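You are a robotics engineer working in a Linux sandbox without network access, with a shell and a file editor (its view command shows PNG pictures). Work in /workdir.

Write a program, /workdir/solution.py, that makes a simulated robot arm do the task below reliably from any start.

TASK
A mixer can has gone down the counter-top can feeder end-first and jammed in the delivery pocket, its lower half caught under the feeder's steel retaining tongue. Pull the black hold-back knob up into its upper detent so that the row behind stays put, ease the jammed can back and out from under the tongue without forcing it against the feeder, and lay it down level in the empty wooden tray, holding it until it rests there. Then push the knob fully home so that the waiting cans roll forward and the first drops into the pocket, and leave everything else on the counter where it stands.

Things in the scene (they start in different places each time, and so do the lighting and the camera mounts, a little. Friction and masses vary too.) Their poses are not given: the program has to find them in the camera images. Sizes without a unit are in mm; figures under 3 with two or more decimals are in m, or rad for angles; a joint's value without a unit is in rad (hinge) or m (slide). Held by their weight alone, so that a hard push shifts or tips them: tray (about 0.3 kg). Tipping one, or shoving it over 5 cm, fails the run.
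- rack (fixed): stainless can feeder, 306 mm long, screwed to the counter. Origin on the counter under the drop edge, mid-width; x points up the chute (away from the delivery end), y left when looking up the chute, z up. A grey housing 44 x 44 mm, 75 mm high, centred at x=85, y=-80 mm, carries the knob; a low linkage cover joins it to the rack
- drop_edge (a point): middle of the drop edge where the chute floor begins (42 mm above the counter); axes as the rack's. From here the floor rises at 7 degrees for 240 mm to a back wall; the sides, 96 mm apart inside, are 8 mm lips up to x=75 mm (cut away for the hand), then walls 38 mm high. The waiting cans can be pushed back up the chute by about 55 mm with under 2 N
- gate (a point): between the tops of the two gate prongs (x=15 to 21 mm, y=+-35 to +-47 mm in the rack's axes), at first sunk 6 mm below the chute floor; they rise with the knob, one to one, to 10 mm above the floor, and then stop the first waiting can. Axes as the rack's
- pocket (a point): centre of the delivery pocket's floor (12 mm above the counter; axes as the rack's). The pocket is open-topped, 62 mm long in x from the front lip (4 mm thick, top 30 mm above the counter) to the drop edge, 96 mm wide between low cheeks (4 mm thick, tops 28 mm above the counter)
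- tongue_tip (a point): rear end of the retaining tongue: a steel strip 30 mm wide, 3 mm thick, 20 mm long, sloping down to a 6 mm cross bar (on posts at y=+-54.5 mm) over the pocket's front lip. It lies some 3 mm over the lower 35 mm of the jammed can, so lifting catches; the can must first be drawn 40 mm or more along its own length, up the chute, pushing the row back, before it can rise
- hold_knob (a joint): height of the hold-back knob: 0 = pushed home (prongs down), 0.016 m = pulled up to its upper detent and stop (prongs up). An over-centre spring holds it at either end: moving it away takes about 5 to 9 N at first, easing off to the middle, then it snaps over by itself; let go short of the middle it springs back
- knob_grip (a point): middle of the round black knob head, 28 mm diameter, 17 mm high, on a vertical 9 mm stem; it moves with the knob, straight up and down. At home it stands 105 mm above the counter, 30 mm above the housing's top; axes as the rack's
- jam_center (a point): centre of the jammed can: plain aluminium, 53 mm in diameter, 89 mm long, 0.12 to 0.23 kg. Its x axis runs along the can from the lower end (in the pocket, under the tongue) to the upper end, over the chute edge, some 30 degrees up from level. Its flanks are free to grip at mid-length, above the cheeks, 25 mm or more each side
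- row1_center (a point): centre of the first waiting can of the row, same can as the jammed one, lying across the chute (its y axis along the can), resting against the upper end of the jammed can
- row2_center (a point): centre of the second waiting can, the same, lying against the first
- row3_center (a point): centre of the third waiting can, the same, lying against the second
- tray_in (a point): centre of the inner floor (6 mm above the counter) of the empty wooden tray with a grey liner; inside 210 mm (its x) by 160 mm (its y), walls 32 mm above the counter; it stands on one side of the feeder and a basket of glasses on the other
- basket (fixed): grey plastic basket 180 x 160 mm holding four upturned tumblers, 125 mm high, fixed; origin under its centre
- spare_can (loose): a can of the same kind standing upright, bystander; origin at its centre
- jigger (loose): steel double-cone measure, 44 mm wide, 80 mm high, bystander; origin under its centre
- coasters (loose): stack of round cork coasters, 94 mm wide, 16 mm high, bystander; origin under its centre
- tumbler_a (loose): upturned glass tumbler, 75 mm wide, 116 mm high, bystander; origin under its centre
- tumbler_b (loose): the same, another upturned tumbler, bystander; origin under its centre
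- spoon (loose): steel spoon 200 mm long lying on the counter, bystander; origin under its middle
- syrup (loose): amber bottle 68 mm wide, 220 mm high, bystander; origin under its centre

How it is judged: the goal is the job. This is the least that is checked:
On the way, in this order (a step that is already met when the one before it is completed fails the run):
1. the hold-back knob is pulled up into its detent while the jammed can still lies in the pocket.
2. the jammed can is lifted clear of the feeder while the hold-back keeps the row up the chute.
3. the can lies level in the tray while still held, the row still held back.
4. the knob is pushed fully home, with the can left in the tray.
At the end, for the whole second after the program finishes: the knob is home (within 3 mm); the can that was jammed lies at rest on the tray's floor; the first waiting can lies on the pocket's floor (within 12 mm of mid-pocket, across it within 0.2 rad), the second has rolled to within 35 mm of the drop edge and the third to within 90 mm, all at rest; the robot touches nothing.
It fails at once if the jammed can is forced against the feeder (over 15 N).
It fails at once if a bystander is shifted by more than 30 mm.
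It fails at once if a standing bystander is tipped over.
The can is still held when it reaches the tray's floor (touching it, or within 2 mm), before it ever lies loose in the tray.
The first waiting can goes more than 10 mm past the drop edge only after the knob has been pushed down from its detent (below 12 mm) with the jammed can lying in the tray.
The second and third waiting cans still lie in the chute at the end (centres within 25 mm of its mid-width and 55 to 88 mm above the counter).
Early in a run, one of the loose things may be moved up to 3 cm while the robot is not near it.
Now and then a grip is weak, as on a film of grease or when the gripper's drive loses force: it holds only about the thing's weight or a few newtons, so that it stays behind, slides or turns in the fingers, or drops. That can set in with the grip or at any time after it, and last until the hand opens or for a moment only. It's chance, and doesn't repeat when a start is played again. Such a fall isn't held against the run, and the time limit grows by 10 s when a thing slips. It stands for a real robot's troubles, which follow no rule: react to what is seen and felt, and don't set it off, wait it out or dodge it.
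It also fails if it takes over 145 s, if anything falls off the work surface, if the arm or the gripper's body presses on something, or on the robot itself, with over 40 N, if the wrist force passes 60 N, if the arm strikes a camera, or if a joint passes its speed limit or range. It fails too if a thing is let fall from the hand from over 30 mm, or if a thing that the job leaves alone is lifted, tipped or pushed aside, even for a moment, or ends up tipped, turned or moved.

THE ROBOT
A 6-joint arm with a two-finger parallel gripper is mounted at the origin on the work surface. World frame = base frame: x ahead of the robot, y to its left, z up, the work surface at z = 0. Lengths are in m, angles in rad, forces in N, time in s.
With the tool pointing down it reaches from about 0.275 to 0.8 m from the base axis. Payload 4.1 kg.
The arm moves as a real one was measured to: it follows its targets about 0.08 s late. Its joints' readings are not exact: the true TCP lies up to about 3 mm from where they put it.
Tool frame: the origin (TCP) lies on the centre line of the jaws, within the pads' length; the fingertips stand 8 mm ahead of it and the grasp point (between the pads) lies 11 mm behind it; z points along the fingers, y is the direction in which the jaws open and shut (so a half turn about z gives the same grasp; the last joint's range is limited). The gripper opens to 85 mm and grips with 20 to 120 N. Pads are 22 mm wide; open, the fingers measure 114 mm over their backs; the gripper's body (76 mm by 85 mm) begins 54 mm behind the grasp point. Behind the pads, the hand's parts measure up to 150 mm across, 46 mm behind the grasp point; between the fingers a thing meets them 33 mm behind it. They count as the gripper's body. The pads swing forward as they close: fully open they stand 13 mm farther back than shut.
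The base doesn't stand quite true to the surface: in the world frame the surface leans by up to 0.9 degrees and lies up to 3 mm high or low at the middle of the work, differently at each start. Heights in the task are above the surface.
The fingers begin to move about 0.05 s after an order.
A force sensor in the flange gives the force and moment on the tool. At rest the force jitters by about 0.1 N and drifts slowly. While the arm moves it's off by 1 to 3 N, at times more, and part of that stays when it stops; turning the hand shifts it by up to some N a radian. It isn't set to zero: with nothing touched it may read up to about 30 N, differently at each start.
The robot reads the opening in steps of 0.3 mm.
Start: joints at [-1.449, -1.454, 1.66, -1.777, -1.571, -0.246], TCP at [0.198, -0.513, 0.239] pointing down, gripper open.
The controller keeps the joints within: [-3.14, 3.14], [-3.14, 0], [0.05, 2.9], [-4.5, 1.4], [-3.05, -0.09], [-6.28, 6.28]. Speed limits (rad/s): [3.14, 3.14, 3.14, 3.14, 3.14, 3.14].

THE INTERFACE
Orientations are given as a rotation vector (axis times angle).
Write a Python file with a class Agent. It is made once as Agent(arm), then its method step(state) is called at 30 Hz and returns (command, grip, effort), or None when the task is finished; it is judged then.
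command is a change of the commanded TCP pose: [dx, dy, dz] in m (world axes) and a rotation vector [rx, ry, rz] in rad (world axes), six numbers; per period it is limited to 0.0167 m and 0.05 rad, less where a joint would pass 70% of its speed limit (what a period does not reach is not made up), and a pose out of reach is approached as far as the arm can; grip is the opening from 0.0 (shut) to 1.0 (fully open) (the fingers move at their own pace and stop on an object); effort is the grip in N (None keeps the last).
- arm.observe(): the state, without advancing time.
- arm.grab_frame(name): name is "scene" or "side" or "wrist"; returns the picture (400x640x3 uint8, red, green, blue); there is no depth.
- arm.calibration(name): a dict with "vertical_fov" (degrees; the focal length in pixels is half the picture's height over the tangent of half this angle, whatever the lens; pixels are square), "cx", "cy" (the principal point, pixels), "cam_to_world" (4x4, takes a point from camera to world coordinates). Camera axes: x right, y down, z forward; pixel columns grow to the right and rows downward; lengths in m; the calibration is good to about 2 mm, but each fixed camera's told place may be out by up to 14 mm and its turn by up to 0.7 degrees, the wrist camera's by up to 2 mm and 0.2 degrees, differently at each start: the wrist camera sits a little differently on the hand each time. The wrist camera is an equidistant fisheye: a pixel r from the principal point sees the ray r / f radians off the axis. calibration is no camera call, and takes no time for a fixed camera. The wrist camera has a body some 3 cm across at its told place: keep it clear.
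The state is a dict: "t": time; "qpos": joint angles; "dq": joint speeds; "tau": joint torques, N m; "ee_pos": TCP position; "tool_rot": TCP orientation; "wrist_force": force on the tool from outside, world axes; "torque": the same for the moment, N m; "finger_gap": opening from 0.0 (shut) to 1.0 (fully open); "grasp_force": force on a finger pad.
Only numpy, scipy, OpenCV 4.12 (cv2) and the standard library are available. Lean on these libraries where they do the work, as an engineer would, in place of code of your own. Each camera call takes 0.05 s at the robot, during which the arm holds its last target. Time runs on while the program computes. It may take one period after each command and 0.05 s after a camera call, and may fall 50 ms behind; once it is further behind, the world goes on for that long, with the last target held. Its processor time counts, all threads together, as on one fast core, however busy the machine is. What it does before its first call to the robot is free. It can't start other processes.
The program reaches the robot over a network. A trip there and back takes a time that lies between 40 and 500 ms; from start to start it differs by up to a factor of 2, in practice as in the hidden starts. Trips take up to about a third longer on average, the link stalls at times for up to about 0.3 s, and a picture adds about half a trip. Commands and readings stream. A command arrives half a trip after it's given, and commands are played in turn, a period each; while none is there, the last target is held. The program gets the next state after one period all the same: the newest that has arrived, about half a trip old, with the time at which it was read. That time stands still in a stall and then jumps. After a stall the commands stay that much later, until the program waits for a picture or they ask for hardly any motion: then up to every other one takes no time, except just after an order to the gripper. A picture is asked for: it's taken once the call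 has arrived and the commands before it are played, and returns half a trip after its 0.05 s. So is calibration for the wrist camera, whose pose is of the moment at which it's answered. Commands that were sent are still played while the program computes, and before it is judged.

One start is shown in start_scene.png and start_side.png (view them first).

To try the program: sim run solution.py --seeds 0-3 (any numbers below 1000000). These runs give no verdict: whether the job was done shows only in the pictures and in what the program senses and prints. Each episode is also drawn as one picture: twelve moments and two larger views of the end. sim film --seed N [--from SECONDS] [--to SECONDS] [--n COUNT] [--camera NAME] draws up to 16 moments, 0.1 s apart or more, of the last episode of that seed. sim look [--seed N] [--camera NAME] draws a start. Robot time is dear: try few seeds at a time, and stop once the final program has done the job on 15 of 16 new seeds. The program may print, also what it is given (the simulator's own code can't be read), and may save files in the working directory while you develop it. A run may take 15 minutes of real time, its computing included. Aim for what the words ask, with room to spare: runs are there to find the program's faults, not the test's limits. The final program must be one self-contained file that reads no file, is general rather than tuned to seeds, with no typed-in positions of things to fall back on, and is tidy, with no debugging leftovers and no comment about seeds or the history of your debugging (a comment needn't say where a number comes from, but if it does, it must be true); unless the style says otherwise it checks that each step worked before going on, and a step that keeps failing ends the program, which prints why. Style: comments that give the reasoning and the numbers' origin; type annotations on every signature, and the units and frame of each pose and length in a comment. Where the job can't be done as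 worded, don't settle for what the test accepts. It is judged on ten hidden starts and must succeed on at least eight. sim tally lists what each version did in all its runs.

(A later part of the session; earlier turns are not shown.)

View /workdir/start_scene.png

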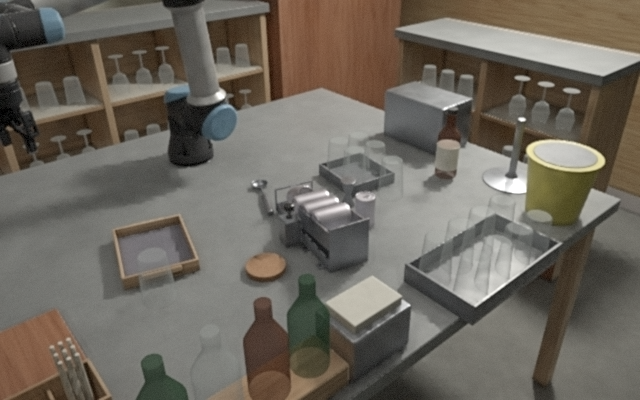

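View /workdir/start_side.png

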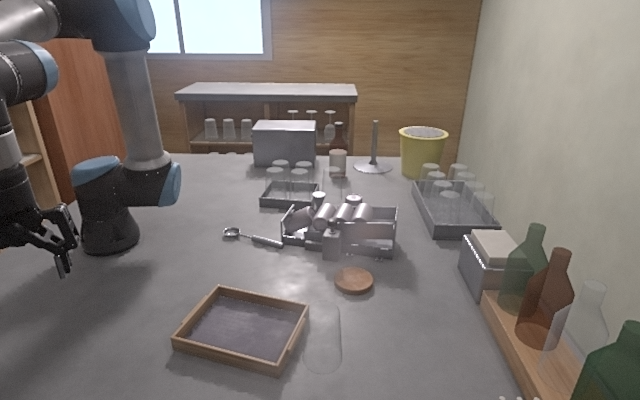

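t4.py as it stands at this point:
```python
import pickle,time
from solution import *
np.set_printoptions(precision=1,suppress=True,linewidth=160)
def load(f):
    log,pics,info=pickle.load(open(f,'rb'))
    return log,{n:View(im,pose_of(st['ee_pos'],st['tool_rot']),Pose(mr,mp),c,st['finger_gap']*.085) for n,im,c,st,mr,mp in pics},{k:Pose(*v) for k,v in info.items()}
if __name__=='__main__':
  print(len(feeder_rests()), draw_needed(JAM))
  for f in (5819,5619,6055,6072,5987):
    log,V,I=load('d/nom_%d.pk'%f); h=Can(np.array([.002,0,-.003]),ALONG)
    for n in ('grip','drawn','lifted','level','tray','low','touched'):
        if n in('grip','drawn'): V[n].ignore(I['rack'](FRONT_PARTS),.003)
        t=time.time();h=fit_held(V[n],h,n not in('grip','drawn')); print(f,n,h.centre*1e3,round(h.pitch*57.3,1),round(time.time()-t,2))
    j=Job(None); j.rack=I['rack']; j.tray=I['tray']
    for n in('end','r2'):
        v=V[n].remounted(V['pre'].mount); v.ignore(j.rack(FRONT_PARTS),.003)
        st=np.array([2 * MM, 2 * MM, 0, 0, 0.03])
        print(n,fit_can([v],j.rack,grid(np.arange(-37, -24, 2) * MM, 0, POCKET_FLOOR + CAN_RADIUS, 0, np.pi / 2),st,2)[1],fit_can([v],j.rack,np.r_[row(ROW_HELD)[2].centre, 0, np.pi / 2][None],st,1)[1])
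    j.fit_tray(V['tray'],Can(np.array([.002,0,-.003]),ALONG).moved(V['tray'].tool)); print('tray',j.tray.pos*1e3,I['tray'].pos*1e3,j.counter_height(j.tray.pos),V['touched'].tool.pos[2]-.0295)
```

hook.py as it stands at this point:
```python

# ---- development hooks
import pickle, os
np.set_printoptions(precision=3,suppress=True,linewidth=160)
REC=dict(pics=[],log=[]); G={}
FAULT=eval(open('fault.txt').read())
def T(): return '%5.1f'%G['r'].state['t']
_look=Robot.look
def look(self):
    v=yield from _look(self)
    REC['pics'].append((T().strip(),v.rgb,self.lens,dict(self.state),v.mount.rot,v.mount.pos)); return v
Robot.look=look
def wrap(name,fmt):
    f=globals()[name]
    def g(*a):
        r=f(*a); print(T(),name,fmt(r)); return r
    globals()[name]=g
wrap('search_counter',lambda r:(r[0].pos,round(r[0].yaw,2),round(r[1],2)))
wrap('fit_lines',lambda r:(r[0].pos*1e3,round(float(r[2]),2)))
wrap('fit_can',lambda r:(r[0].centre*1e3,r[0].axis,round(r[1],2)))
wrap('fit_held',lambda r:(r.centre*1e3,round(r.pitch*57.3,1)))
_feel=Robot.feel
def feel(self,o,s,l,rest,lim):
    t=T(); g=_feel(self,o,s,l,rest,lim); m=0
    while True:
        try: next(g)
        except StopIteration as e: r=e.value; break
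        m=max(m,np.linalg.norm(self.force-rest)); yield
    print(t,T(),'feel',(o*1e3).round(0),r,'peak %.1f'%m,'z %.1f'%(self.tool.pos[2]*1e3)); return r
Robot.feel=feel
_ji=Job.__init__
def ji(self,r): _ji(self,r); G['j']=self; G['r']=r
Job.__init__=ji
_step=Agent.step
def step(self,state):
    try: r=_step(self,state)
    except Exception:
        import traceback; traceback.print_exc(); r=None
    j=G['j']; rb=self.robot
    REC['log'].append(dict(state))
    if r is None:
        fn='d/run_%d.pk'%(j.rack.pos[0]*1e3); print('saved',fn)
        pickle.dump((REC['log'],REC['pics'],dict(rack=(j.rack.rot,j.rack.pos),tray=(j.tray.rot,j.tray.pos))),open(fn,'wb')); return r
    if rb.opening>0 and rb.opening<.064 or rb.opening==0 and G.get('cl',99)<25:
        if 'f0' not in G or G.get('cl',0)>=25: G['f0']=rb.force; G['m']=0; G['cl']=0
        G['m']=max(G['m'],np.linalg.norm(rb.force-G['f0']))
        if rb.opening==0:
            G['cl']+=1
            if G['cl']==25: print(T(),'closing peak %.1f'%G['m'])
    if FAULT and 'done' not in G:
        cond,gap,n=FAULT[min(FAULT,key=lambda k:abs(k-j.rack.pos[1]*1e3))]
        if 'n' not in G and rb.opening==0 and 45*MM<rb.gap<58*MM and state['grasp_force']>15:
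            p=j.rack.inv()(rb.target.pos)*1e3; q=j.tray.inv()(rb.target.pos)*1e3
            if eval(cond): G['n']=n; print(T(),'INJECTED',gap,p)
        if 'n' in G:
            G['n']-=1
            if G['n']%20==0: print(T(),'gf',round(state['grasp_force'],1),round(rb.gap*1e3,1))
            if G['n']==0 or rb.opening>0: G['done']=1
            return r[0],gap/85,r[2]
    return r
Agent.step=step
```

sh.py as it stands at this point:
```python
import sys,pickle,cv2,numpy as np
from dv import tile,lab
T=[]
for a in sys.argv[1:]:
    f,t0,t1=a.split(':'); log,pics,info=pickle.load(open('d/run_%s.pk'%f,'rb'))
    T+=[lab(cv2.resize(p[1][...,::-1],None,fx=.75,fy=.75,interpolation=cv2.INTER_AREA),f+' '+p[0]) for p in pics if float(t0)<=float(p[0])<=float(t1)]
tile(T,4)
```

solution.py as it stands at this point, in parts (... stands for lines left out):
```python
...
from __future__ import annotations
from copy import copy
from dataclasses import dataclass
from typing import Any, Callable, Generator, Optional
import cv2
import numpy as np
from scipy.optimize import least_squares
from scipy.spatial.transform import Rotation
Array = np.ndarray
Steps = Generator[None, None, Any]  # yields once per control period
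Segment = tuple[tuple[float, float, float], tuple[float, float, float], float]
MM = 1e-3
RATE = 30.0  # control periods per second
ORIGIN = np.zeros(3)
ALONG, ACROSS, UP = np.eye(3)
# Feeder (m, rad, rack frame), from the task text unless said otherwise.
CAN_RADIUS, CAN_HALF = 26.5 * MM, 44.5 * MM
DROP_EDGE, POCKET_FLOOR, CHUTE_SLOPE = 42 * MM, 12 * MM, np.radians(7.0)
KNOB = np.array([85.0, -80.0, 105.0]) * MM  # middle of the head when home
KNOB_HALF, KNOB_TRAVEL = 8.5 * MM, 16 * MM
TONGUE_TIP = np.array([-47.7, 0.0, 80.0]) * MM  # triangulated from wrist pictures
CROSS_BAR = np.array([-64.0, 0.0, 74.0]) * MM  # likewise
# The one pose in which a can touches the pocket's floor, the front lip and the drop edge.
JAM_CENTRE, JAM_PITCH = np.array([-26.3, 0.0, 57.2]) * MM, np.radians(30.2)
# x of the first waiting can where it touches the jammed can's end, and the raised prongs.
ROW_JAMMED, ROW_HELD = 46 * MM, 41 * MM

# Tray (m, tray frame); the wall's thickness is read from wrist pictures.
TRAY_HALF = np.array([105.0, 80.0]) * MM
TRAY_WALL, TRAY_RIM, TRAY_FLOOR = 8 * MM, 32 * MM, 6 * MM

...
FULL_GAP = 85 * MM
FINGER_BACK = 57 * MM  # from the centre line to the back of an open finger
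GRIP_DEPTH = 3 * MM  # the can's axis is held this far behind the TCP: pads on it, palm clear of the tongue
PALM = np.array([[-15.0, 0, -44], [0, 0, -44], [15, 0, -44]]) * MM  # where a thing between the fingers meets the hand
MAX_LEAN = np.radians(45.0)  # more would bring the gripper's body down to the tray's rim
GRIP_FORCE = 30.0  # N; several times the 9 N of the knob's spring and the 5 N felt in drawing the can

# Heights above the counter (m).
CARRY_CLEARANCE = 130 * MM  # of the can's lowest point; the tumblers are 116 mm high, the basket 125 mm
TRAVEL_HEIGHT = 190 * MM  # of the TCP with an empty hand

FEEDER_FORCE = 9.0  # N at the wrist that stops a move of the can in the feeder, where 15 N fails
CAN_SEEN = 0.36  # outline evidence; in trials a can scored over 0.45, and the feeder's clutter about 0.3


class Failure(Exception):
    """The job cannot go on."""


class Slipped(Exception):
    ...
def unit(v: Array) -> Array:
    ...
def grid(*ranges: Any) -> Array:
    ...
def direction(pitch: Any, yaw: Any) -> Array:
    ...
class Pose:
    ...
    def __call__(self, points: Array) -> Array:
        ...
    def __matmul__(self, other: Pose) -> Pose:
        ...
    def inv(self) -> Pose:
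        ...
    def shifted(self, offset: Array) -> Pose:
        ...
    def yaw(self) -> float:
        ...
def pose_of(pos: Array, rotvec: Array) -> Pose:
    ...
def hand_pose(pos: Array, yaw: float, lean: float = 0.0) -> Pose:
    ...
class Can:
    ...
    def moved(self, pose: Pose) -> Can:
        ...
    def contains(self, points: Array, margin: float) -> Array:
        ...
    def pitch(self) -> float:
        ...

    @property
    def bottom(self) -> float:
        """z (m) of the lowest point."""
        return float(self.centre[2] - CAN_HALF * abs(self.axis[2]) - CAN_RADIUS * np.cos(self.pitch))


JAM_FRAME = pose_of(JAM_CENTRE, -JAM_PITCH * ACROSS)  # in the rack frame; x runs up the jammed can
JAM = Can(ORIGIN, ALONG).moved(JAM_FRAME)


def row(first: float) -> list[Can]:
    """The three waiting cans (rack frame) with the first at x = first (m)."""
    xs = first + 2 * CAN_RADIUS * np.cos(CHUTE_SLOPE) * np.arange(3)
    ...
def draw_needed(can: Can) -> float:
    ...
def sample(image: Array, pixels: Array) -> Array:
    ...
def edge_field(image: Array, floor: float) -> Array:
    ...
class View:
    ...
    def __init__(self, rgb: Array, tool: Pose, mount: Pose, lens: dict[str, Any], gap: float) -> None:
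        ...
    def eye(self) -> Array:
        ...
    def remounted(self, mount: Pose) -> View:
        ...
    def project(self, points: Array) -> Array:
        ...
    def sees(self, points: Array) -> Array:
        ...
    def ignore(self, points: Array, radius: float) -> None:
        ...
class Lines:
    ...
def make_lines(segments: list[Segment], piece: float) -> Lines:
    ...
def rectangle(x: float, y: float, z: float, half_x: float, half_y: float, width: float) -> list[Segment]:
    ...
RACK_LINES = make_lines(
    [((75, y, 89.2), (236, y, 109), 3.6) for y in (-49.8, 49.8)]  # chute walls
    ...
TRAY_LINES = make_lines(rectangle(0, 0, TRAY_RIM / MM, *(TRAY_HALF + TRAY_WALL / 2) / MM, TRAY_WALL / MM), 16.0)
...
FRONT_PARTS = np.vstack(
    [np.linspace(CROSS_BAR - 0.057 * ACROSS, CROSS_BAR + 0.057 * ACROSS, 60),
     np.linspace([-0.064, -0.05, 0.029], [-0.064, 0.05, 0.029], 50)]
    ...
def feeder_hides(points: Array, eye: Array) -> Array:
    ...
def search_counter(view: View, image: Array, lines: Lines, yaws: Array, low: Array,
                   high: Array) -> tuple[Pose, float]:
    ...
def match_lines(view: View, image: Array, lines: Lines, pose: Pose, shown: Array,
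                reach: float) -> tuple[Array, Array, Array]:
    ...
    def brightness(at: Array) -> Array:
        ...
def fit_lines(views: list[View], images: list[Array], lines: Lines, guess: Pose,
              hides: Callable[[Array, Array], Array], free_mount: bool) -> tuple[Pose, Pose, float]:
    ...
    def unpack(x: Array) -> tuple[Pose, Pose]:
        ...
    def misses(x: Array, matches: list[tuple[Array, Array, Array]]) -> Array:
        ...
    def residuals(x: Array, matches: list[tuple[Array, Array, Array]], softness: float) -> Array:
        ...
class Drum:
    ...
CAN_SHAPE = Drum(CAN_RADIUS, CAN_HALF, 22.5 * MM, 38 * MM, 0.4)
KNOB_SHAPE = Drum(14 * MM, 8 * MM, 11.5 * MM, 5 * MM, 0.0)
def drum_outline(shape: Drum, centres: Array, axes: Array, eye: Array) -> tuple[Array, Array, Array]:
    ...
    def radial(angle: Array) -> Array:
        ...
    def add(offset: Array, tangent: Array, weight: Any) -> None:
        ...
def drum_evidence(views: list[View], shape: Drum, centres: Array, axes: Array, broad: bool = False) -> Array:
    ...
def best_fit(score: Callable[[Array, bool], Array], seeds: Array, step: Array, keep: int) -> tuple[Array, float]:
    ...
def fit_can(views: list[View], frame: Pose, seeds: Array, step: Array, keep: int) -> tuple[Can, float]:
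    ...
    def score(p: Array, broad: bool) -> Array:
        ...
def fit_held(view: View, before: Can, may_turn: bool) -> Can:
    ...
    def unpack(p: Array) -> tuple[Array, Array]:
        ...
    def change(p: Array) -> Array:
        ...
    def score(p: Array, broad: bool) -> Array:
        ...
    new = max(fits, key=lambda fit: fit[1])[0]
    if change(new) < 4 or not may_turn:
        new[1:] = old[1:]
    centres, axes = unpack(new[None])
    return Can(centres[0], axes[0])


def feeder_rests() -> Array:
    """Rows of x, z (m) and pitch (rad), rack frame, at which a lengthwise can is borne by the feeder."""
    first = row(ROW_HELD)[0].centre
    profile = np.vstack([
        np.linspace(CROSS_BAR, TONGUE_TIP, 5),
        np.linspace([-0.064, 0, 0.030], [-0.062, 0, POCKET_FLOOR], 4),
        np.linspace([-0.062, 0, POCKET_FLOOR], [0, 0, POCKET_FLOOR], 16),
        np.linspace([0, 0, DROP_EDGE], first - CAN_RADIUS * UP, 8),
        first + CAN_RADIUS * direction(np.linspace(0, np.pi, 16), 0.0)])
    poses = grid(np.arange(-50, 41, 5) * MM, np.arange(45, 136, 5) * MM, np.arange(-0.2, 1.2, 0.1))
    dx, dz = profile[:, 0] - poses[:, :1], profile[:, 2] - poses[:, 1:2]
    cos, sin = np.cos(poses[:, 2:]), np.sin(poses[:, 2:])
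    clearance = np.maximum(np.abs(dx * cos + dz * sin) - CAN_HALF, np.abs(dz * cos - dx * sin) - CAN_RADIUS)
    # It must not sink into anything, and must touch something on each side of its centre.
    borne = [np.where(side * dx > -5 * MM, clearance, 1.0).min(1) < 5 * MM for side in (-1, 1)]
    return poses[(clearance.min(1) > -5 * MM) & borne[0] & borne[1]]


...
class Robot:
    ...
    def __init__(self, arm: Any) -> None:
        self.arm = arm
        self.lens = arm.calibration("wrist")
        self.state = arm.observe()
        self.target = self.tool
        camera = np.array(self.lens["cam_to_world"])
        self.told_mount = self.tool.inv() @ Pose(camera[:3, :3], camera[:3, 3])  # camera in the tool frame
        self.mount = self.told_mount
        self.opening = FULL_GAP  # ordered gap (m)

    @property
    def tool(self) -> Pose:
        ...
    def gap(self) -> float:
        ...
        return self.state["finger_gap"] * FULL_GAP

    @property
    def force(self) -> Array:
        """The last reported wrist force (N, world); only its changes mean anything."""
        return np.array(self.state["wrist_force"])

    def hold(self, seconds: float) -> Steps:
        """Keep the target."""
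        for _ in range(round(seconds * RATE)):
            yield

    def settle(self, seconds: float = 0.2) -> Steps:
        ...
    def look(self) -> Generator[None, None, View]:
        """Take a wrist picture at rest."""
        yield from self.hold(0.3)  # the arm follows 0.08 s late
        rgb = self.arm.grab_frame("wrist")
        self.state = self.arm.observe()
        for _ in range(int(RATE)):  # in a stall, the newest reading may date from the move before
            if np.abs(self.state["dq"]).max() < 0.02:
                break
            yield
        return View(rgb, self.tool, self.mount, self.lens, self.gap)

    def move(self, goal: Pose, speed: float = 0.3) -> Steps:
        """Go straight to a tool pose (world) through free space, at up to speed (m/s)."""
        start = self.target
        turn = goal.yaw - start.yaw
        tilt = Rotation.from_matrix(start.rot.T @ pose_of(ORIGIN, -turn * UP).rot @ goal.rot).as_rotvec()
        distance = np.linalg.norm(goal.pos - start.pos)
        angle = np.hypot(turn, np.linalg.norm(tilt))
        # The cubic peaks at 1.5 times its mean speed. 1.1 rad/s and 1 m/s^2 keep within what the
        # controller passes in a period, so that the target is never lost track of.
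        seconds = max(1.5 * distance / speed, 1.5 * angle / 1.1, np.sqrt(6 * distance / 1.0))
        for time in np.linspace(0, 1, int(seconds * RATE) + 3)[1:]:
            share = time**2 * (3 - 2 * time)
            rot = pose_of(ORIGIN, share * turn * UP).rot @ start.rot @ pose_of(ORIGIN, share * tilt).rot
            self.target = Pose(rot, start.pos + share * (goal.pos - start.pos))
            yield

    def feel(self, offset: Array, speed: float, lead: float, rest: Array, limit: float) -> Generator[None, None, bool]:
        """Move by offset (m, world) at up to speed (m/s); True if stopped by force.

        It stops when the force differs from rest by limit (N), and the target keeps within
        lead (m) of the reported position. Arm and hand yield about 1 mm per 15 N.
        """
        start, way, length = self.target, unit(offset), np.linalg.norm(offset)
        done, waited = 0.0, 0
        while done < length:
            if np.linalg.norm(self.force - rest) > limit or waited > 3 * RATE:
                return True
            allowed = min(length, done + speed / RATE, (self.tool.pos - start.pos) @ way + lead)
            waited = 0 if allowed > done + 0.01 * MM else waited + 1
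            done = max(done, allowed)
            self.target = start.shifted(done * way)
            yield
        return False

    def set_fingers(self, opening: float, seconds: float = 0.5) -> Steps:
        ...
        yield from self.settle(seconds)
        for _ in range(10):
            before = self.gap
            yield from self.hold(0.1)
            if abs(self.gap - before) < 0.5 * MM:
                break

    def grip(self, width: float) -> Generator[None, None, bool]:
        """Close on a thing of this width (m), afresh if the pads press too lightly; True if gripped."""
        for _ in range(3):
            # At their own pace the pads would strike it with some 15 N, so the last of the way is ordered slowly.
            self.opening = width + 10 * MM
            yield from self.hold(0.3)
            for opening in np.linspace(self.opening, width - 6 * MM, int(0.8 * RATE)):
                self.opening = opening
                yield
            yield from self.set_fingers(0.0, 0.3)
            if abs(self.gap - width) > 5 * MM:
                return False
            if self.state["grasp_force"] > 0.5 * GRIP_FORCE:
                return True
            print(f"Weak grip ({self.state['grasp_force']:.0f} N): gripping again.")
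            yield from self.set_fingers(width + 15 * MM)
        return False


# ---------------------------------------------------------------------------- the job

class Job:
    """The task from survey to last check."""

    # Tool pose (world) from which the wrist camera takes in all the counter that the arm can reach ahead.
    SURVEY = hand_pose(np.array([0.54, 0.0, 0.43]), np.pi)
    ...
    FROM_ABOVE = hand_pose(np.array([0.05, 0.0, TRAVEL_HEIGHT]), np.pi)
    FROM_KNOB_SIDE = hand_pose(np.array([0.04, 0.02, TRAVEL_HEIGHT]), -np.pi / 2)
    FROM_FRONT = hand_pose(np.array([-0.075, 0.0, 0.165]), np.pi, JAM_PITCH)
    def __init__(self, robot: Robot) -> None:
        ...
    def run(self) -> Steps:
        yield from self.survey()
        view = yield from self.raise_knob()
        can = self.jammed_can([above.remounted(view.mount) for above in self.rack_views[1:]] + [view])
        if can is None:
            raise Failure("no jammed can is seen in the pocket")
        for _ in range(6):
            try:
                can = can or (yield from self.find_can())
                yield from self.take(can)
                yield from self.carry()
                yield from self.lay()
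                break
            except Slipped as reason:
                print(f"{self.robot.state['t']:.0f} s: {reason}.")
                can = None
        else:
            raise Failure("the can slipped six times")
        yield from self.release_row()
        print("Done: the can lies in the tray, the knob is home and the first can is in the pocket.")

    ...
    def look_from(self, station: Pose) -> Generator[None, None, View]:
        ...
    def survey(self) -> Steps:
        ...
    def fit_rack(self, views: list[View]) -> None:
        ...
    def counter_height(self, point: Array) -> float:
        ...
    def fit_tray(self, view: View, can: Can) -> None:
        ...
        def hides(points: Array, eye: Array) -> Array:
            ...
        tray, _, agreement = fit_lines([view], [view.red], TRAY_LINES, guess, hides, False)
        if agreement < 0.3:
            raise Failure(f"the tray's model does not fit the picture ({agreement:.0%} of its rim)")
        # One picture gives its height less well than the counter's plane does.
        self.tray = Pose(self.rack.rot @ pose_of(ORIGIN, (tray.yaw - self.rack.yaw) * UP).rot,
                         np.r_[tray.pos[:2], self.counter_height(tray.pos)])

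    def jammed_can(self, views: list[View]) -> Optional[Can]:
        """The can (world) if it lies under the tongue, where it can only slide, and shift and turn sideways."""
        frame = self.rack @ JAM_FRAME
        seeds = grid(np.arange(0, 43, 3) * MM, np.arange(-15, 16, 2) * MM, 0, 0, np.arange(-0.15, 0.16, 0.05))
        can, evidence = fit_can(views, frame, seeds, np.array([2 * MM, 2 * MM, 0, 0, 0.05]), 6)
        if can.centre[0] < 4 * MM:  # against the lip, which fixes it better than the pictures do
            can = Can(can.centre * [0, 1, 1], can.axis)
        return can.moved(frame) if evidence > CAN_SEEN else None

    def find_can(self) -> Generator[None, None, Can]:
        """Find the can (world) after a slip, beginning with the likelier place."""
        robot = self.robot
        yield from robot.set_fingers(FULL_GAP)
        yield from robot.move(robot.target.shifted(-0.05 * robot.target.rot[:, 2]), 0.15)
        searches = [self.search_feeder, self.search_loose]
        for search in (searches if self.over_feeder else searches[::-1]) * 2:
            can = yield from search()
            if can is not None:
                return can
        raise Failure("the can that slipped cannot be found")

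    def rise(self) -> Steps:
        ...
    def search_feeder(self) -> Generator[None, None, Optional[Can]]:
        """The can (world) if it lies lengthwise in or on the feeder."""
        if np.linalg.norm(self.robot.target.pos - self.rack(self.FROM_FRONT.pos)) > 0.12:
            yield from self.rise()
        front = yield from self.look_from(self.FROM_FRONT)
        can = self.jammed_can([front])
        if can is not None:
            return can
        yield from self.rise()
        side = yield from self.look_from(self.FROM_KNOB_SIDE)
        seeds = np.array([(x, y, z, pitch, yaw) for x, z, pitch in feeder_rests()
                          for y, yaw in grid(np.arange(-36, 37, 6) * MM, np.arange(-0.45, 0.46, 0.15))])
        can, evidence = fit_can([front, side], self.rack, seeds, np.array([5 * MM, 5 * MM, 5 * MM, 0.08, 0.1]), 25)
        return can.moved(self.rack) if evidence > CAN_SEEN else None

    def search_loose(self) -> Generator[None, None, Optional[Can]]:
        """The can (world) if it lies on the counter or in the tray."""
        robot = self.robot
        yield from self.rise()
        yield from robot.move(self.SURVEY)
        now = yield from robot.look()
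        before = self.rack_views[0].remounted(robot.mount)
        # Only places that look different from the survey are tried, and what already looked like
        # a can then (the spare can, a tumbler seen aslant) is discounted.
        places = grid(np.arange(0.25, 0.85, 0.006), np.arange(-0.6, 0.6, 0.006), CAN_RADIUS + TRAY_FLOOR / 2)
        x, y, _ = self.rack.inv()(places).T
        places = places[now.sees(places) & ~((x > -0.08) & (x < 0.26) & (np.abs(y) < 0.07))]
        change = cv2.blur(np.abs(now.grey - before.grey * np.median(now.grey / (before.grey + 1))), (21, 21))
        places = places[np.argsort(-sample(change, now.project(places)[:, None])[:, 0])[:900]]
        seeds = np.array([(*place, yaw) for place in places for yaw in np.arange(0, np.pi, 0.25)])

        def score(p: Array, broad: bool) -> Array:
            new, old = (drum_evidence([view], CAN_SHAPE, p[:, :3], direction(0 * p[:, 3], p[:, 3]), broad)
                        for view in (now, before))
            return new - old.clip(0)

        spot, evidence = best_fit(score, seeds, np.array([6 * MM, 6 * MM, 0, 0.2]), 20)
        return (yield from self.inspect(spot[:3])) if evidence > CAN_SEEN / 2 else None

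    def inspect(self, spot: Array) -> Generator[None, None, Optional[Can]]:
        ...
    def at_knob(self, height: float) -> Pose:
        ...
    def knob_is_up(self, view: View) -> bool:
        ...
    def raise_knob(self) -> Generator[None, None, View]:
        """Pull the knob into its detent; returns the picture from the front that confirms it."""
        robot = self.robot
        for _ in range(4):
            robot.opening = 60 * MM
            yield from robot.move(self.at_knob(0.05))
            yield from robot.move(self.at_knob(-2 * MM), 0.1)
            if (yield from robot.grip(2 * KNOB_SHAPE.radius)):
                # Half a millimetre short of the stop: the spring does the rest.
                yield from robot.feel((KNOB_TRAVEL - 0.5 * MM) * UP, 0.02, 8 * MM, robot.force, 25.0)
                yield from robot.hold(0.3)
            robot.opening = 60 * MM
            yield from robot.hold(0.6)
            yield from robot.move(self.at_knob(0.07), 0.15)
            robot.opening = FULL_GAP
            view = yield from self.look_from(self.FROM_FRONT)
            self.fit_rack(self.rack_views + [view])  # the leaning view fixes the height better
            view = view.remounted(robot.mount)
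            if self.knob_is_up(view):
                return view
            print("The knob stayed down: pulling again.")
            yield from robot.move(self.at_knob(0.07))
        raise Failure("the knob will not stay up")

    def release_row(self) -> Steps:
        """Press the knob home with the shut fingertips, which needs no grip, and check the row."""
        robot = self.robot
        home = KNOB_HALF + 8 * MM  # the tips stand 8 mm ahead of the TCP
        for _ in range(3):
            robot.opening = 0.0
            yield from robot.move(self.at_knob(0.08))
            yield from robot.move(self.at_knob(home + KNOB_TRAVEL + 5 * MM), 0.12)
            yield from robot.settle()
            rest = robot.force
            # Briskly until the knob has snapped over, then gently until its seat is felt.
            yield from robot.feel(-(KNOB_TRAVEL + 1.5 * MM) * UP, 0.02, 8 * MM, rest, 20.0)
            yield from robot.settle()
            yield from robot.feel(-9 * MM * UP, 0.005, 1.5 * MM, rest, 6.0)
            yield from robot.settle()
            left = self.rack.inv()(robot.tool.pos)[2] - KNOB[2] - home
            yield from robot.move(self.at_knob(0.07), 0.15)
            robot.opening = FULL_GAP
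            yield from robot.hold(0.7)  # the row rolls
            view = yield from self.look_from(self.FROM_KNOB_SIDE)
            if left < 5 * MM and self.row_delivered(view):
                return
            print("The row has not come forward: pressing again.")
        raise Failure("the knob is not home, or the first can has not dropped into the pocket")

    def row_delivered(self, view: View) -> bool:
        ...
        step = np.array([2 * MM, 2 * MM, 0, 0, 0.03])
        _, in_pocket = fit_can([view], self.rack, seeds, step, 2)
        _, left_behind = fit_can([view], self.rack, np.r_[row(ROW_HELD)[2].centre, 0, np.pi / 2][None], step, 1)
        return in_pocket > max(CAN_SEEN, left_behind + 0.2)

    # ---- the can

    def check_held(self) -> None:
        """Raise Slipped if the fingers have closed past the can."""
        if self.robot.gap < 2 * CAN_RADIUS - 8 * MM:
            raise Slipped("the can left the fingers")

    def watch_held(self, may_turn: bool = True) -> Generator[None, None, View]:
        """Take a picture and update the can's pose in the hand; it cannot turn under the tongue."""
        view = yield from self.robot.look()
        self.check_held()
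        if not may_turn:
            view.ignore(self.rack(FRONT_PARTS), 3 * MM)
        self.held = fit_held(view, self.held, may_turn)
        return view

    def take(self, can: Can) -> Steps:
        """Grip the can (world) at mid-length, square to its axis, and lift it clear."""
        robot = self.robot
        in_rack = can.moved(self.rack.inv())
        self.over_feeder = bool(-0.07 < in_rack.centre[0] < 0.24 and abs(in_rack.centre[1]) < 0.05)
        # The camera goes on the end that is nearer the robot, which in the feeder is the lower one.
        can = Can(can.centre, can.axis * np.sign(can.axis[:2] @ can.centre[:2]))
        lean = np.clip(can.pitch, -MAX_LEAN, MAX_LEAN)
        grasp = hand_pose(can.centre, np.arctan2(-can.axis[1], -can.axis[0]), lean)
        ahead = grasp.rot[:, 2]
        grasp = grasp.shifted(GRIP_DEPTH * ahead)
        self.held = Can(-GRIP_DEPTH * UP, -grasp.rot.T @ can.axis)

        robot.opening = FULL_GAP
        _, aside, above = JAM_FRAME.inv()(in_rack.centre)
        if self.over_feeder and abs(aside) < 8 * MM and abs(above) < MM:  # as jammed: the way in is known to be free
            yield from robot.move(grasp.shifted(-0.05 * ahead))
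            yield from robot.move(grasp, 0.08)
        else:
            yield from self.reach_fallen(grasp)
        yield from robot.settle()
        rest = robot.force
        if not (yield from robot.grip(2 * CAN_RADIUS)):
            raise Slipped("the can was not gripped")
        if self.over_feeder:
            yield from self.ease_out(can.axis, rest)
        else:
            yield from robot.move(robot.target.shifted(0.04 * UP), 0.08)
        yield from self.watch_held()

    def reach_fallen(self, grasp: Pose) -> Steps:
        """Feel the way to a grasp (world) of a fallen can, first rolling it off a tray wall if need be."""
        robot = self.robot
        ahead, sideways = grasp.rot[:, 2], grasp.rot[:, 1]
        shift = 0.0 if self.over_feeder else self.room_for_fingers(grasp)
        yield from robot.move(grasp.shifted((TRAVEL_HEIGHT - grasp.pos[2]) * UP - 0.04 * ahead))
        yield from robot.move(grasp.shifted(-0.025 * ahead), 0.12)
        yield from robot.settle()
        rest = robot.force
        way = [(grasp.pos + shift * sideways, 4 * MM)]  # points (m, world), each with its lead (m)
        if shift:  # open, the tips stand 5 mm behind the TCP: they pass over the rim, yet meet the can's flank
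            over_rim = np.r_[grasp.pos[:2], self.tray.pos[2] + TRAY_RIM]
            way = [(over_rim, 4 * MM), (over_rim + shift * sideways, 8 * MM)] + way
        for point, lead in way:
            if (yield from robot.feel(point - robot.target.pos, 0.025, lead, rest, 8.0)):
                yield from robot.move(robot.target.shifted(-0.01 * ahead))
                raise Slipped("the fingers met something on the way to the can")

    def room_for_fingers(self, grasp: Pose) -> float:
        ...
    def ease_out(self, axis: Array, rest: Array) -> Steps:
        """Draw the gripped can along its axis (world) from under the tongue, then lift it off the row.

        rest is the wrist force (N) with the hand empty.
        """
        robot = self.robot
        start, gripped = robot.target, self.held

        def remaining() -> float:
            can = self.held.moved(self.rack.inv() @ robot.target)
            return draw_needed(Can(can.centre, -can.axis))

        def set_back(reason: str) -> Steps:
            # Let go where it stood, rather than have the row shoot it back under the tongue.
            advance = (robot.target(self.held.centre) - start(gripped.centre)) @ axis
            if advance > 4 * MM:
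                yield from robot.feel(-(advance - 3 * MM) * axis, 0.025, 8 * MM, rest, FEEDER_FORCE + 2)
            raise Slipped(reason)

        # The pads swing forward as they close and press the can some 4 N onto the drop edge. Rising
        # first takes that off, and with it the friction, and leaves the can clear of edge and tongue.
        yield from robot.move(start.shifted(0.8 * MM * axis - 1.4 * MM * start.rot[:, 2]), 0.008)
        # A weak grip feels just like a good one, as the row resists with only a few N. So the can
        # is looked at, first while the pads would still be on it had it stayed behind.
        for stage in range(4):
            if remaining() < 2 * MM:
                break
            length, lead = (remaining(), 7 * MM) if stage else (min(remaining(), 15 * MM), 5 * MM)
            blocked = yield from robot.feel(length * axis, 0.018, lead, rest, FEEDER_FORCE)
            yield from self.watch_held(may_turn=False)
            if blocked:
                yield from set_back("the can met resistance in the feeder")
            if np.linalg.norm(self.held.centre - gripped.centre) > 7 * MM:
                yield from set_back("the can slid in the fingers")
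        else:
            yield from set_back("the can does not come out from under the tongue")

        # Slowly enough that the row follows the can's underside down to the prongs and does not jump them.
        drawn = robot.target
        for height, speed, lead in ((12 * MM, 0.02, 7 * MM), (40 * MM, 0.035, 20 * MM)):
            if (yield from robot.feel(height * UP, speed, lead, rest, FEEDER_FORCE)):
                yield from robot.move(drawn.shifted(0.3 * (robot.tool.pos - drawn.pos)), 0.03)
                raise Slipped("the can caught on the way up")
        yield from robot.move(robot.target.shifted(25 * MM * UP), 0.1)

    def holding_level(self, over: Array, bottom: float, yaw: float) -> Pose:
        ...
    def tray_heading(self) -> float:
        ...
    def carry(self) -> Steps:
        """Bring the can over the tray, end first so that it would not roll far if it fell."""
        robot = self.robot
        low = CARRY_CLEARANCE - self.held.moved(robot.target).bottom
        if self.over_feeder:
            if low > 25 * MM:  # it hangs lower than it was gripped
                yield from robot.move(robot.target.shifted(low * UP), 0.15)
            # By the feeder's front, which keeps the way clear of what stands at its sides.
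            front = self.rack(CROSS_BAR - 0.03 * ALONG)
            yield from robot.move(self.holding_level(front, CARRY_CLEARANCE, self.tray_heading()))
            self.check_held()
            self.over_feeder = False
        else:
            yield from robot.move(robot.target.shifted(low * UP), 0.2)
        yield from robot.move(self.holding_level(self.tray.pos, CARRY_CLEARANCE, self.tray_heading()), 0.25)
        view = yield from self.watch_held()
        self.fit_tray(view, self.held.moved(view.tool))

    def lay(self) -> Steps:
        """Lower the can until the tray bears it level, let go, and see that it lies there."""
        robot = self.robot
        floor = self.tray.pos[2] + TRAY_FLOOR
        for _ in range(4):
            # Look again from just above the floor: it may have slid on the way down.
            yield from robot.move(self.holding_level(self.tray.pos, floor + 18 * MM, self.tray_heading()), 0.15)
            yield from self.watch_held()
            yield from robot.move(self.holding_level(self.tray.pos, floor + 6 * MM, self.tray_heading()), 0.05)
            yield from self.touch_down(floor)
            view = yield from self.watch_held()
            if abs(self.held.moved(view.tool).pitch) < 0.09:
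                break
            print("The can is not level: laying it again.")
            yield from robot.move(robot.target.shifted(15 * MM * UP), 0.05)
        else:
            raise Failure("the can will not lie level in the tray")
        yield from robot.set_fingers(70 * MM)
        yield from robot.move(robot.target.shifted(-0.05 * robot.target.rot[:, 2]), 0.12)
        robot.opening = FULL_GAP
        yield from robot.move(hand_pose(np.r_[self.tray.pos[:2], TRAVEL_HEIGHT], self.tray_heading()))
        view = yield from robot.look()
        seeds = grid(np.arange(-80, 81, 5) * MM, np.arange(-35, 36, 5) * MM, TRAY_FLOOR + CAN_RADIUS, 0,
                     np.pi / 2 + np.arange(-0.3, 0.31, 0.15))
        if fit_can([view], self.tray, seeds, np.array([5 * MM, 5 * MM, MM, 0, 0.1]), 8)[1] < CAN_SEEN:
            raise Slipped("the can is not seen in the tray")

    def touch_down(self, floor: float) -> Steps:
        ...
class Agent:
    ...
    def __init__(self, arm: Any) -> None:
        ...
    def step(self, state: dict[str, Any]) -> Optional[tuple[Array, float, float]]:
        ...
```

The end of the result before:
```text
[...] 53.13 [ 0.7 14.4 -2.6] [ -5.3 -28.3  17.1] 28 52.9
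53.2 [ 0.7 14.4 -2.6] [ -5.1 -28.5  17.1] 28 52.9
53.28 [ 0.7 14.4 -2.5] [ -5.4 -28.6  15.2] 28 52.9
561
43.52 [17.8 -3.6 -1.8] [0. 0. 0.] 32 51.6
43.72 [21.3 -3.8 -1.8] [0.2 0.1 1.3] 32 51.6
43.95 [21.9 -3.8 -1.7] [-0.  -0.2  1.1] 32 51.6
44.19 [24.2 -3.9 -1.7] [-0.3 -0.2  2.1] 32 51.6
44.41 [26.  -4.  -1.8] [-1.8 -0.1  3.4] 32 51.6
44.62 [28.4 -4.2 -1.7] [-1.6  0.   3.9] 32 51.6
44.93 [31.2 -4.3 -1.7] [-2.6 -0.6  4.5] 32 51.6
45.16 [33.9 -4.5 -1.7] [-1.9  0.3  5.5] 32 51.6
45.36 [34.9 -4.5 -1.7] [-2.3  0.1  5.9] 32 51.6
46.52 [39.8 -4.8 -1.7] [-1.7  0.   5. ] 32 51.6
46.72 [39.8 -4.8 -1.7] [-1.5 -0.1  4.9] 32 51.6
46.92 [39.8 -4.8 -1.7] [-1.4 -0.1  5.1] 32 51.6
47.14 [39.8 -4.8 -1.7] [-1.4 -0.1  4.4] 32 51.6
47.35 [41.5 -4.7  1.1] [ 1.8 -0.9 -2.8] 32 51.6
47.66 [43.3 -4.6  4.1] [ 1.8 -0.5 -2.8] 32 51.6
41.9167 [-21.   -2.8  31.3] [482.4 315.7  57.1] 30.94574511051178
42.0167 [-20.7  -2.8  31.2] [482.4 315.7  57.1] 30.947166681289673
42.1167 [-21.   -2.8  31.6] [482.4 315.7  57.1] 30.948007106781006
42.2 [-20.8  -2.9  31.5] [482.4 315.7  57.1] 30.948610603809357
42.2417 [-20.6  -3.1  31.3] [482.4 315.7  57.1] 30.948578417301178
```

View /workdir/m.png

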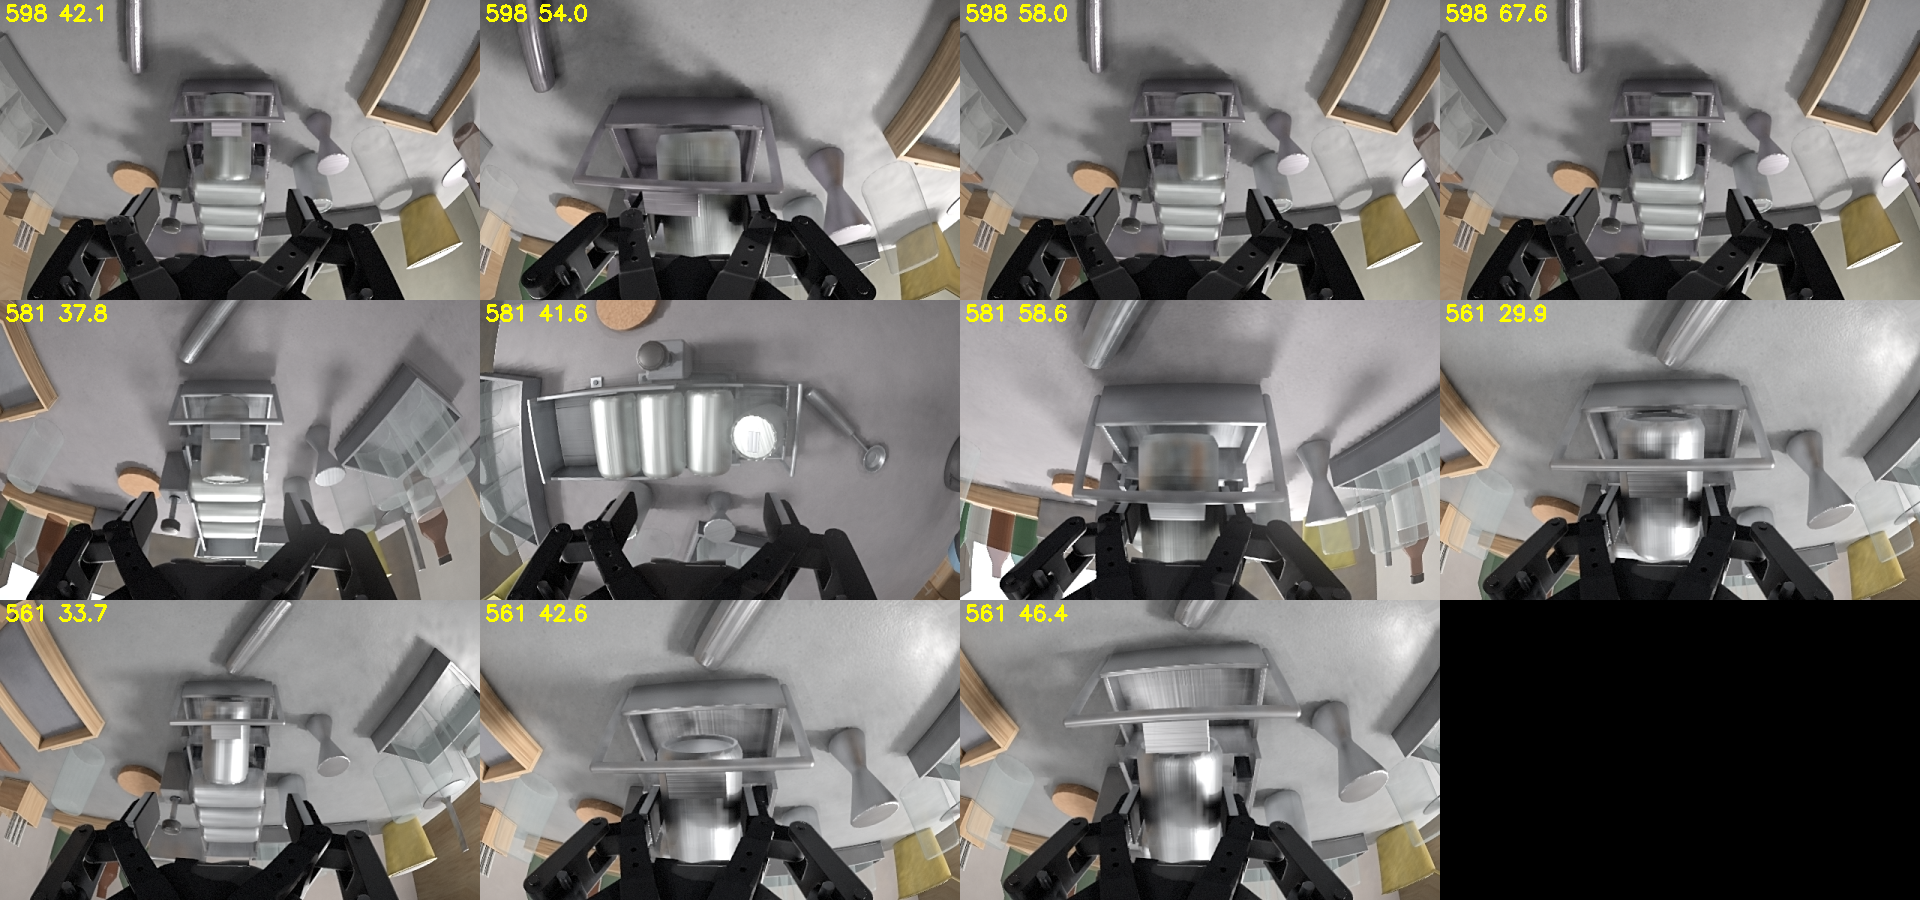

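```bash
cd /workdir; python3 - <<'E'
s=open('solution.py').read()
def rep(a,b):
    global s
    assert s.count(a)==1,(s.count(a),a); s=s.replace(a,b)
def between(a,b,new):
    global s
    i=s.index(a); j=s.index(b,i); s=s[:i]+new+s[j:]
rep('''# The one pose in which a can touches the pocket's floor, the front lip and the drop edge.
JAM_CENTRE, JAM_PITCH = np.array([-26.3, 0.0, 57.2]) * MM, np.radians(30.2)
''','''JAM_PITCH = np.radians(30.2)  # the slope at which a can touches pocket floor, front lip and drop edge at once
''')
between("JAM_FRAME = ","def row(",'''def propped(pitch: float) -> Can:
    """A can (rack frame) standing on the pocket's floor and lying on the drop edge at this pitch (rad)."""
    axis = direction(pitch, 0.0)
    foot = np.array([-(DROP_EDGE - POCKET_FLOOR) / np.tan(pitch), 0.0, POCKET_FLOOR])
    return Can(foot + CAN_HALF * axis + CAN_RADIUS * np.cross(axis, ACROSS), axis)


JAM = propped(JAM_PITCH)


''')
between("    def jammed_can","    def find_can",'''    def can_in_feeder(self, views: list[View], rests: Array, needed: float) -> Optional[Can]:
        """The can (world) if the views show it, with the needed evidence, near one of the rests.

        Rests are rows of x, z (m) and pitch (rad) in the rack frame.
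        """
        sideways = grid(np.arange(-36, 37, 4) * MM, np.arange(-0.36, 0.37, 0.12))
        seeds = np.array([(x, y, z, pitch, yaw) for x, z, pitch in rests for y, yaw in sideways])
        can, evidence = fit_can(views, self.rack, seeds, np.array([3 * MM, 3 * MM, 3 * MM, 0.05, 0.08]), 20)
        if evidence < needed:
            return None
        if np.linalg.norm((can.centre - JAM.centre)[::2]) < 6 * MM and abs(can.pitch - JAM_PITCH) < 0.07:
            # In the jam the feeder fixes height and slope better than the pictures do.
            seed = [JAM.centre[0], can.centre[1], JAM.centre[2], JAM_PITCH, 0.0]
            can, _ = fit_can(views, self.rack, np.array([seed]), np.array([0, 2 * MM, 0, 0, 0.04]), 1)
        return can.moved(self.rack)

''')
rep('''        can = self.jammed_can([above.remounted(view.mount) for above in self.rack_views[1:]] + [view])
''','''        views = [above.remounted(view.mount) for above in self.rack_views[1:]] + [view]
        can = self.can_in_feeder(views, pocket_rests()[:1], CAN_SEEN)
''')
between("        can = self.jammed_can([front])","    def search_loose",'''        can = self.can_in_feeder([front], pocket_rests(), CAN_PLAIN)
        if can is None:
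            yield from self.rise()
            side = yield from self.look_from(self.FROM_KNOB_SIDE)
            can = self.can_in_feeder([front, side], np.vstack([pocket_rests(), feeder_rests()]), CAN_SEEN)
        return can

''')
rep('''def feeder_rests()''','''def pocket_rests() -> Array:
    """Rows of x, z (m) and pitch (rad), rack frame: the jam, then the steeper ways a can slides back in."""
    return np.array([(*propped(pitch).centre[::2], pitch) for pitch in np.arange(JAM_PITCH, 1.25, 0.06)])


def feeder_rests()''')
rep("np.arange(-50, 41, 5) * MM, np.arange(45, 136, 5) * MM, np.arange(-0.2, 1.2, 0.1)","np.arange(-50, 41, 6) * MM, np.arange(45, 136, 6) * MM, np.arange(-0.2, 1.4, 0.12)")
rep("CAN_SEEN = 0.36  # outline evidence; in trials a can scored over 0.45, and the feeder's clutter about 0.3\n",
"""# Outline evidence. In trials a can scored over 0.4 and the feeder's clutter about 0.3; in a single
# picture a wrong pose could reach 0.42, so one picture alone must show more.
CAN_SEEN, CAN_PLAIN = 0.36, 0.52
""")
rep("FEEDER_FORCE = 9.0","FEEDER_FORCE = 8.0")
# robot
rep('''        self.opening = FULL_GAP  # ordered gap (m)
''','''        self.opening = FULL_GAP  # ordered gap (m)
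        self.load_width = 0.0  # of the thing being carried (m), 0 if none
''')
rep('''    def hold(self''','''    def check_load(self) -> None:
        """Raise Slipped if the fingers have closed past the thing they carry."""
        if self.opening == 0 and self.gap < self.load_width - 6 * MM:
            raise Slipped("the can left the fingers")

    def hold(self''')
rep('''            yield
        return View(''','''            yield
        self.check_load()
        return View(''')
rep('''            share = time**2''','''            self.check_load()
            share = time**2''')
rep('''        while done < length:
''','''        while done < length:
            self.check_load()
''')
between("    def grip(self","# ---------------------------------------------------------------------------- the job",'''    def grip(self, width: float, limit: float) -> Generator[None, None, bool]:
        """Close on a thing of this width (m), afresh if the pads press too lightly; True if gripped.

        It gives up if one pad pushes the thing sideways with more than limit (N).
        """
        self.load_width = 0.0
        for _ in range(3):
            # At their own pace the pads would strike it with some 15 N, so the last of the way
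            # is ordered slowly, and only a little ahead of the reported gap.
            rest = self.force
            self.opening = width + 9 * MM
            for _ in range(int(4 * RATE)):
                if abs((self.force - rest) @ self.target.rot[:, 1]) > limit:
                    self.opening = width + 15 * MM
                    return False
                if self.opening < width - 2 * MM:
                    break
                self.opening = min(self.opening, max(self.opening - 0.02 / RATE, self.gap - 5 * MM))
                yield
            yield from self.set_fingers(0.0, 0.3)
            if abs(self.gap - width) > 5 * MM:
                return False
            if self.state["grasp_force"] > 0.5 * GRIP_FORCE:
                return True
            print(f"Weak grip ({self.state['grasp_force']:.0f} N): gripping again.")
            yield from self.set_fingers(width + 12 * MM)
        return False


''')
rep("robot.grip(2 * KNOB_SHAPE.radius)","robot.grip(2 * KNOB_SHAPE.radius, 25.0)")
rep("            robot.opening = 60 * MM\n            yield from robot.move(self.at_knob(0.05))","            robot.opening = 55 * MM\n            yield from robot.move(self.at_knob(0.05))")
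rep("robot.opening = 60 * MM\n            yield from robot.hold(0.6)","robot.opening = 55 * MM\n            yield from robot.hold(0.6)")
between("    def check_held","    def watch_held","")
s=s.replace("        self.check_held()\n        if not may_turn","        if not may_turn").replace("            self.check_held()\n","").replace("        self.check_held()\n","")
between("        _, aside, above =","        yield from robot.settle()\n        rest = robot.force\n        if not (",'''        if self.over_feeder and abs(in_rack.centre[1]) < 8 * MM and abs(can.pitch - JAM_PITCH) < 0.1:
            yield from robot.move(grasp.shifted(-0.05 * ahead))  # much as it was jammed: the way in is free
            yield from robot.move(grasp, 0.08)
        else:
            yield from self.reach_fallen(grasp)
''')
rep('''robot.grip(2 * CAN_RADIUS)):
            raise Slipped("the can was not gripped")
''','''robot.grip(2 * CAN_RADIUS, 6.0)):
            raise Slipped("the can was not gripped")
        robot.load_width = robot.gap
''')
rep('''        shift = 0.0 if self.over_feeder else self.room_for_fingers(grasp)
        yield from robot.move(grasp.shifted((TRAVEL_HEIGHT - grasp.pos[2]) * UP - 0.04 * ahead))
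''','''        if self.over_feeder:
            shift = 0.0
            yield from robot.move(grasp.shifted(-0.09 * ahead))
        else:
            shift = self.room_for_fingers(grasp)
            yield from robot.move(grasp.shifted((TRAVEL_HEIGHT - grasp.pos[2]) * UP - 0.04 * ahead))
''')
between("        # The pads swing forward as they close and","        # Slowly enough that",'''        # The pads swing forward as they close and press the can some 5 N onto the drop edge. Rising
        # first takes that off, and with it the friction, and leaves the can clear of edge and tongue.
        # A can that stands steeply is borne by the floor instead, and may lean on the tongue.
        off_edge = 1.4 * MM * unit(UP - axis[2] * axis) if axis[2] < np.sin(np.radians(55)) else ORIGIN
        yield from robot.move(start.shifted(0.8 * MM * axis + off_edge), 0.008)
        yield from robot.settle(0.1)
        # A weak grip feels just like a good one, as the row resists with only a few N. So the can
        # is looked at, first while the pads would still be on it had it stayed behind.
        way = axis
        for stage in range(6):
            if remaining() < 2 * MM:
                break
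            length, lead = (remaining(), 7 * MM) if stage else (min(remaining(), 15 * MM), 5 * MM)
            blocked = yield from robot.feel(length * way, 0.018, lead, rest, FEEDER_FORCE)
            yield from self.watch_held(may_turn=False)
            if np.linalg.norm(self.held.centre - gripped.centre) > 7 * MM:
                yield from set_back("the can slid in the fingers")
            push = robot.force - rest
            aside = push - (push @ way) * way
            if blocked and np.linalg.norm(aside) > 4.0:  # it rubs: give way, and steer off that side
                yield from robot.move(robot.target.shifted(1.2 * MM * unit(aside)), 0.008)
                yield from robot.settle(0.1)
                way = unit(way + 0.05 * unit(aside))
        else:
            yield from set_back("the can does not come out from under the tongue")

''')
rep('''            # Look again from just above the floor: it may have slid on the way down.
            yield from robot.move(self.holding_level(self.tray.pos, floor + 18 * MM, self.tray_heading()), 0.15)
            yield from self.watch_held()
            yield from robot.move(self.holding_level(self.tray.pos, floor + 6 * MM, self.tray_heading()), 0.05)
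''','''            # Freely only as far as shut fingers would still clear a can that had dropped beneath them.
            yield from robot.move(self.holding_level(self.tray.pos, floor + 42 * MM, self.tray_heading()), 0.15)
            yield from self.watch_held()
            yield from robot.move(self.holding_level(self.tray.pos, floor + 40 * MM, self.tray_heading()))
            yield from robot.feel(-34 * MM * UP, 0.04, 10 * MM, robot.force, 8.0)
''')
rep('''            yield from robot.move(robot.target.shifted(15 * MM * UP), 0.05)
''','''            yield from robot.move(robot.target.shifted(30 * MM * UP), 0.08)
''')
rep('''        for _ in range(3):
            robot.opening = 0.0
''','''        robot.load_width = 0.0
        for _ in range(3):
            robot.opening = 0.0
''')
open('solution.py','w').write(s)
s=open('hook.py').read()
i=s.index("    if rb.opening>0 and rb.opening<.064"); j=s.index("    if FAULT and")
s=s[:i]+s[j:]+'''
_grip=Robot.grip
def grip(self,w,l):
    t=T(); g=_grip(self,w,l); m=0; f0=self.force
    while True:
        try: next(g)
        except StopIteration as e: r=e.value; break
        m=max(m,np.linalg.norm(self.force-f0)); yield
    print(t,T(),'grip',r,'peak %.1f'%m); return r
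Robot.grip=grip
'''
open('hook.py','w').write(s)
E
cat > t6.py <<'E'
import solution
from t4 import *
f0=solution.fit_can
def fc(*a):
    t=time.time(); r=f0(*a); print('   ',len(a[2]),r[0].centre*1e3,round(r[0].pitch*57.3,1),round(np.arctan2(r[0].axis[1],r[0].axis[0])*57.3,1),round(r[1],2),round(time.time()-t,1)); return r
solution.fit_can=fc
for f,sets in (('598',[['20.8'],['42.1'],['58.0'],['67.6']]),('581',[['19.7'],['37.8'],['37.8','41.6'],['62.0','65.8']]),('561',[['21.0'],['33.7']]),('607',[['19.6']])):
    log,V,I=load('d/run_%s.pk'%f); j=Job(None); j.rack=I['rack']; m=list(V.values())[-1].mount
    for ns in sets:
        vs=[V[n].remounted(m) for n in ns]
        for v in vs: v.ignore(j.rack(FRONT_PARTS),.003)
        print(f,ns); j.can_in_feeder(vs,pocket_rests() if len(vs)==1 else np.vstack([pocket_rests(),feeder_rests()]),.3)
print(pocket_rests()*1e3)
E
python3 t6.py
```

```text
598 ['20.8']
    1729 [-25.4   0.1  58. ] 32.1 -0.9 0.68 0.4
    1 [-26.4  -0.1  57.3] 30.2 -1.6 0.64 0.0
598 ['42.1']
    1729 [-21.4  17.5  65.3] 65.1 -4.3 0.44 0.4
598 ['58.0']
    1729 [-26.2 -16.9  61.1] 32.8 -1.7 0.46 0.4
    1 [-26.4 -16.7  57.3] 30.2 1.9 0.33 0.0
598 ['67.6']
    1729 [-24.5   5.3  57. ] 32.7 -1.7 0.66 0.4
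    1 [-26.4   5.7  57.3] 30.2 -1.4 0.64 0.0
581 ['19.7']
    1729 [-26.9  -0.7  58.6] 35.0 -0.7 0.58 0.4
581 ['37.8']
    1729 [-24.3  -0.7  58.3] 64.3 1.1 0.5 0.4
581 ['37.8', '41.6']
    34181 [-27.2  -0.8  61.7] 64.3 0.8 0.43 4.0
581 ['62.0', '65.8']
    34181 [-27.9  -0.8  60.8] 66.8 -0.5 0.44 4.3
561 ['21.0']
    1729 [-25.2  -2.7  56.7] 31.6 -1.4 0.66 0.5
    1 [-26.4  -2.8  57.3] 30.2 -2.0 0.66 0.0
561 ['33.7']
    1729 [-21.9  -2.8  57.4] 35.3 -3.2 0.68 0.5
607 ['19.6']
    1729 [-23.3  -0.6  54.9] 31.8 -0.8 0.74 0.4
    1 [-26.4   0.1  57.3] 30.2 -1.6 0.73 0.0
[[ -26.4   57.3  527.1]
 [ -22.7   58.7  587.1]
 [ -20.2   60.   647.1]
 [ -18.5   61.1  707.1]
 [ -17.5   62.   767.1]
 [ -17.    62.7  827.1]
 [ -16.9   63.2  887.1]
 [ -17.1   63.6  947.1]
 [ -17.6   63.8 1007.1]
 [ -18.3   63.8 1067.1]
 [ -19.1   63.6 1127.1]
 [ -20.    63.2 1187.1]
 [ -21.    62.6 1247.1]]
```

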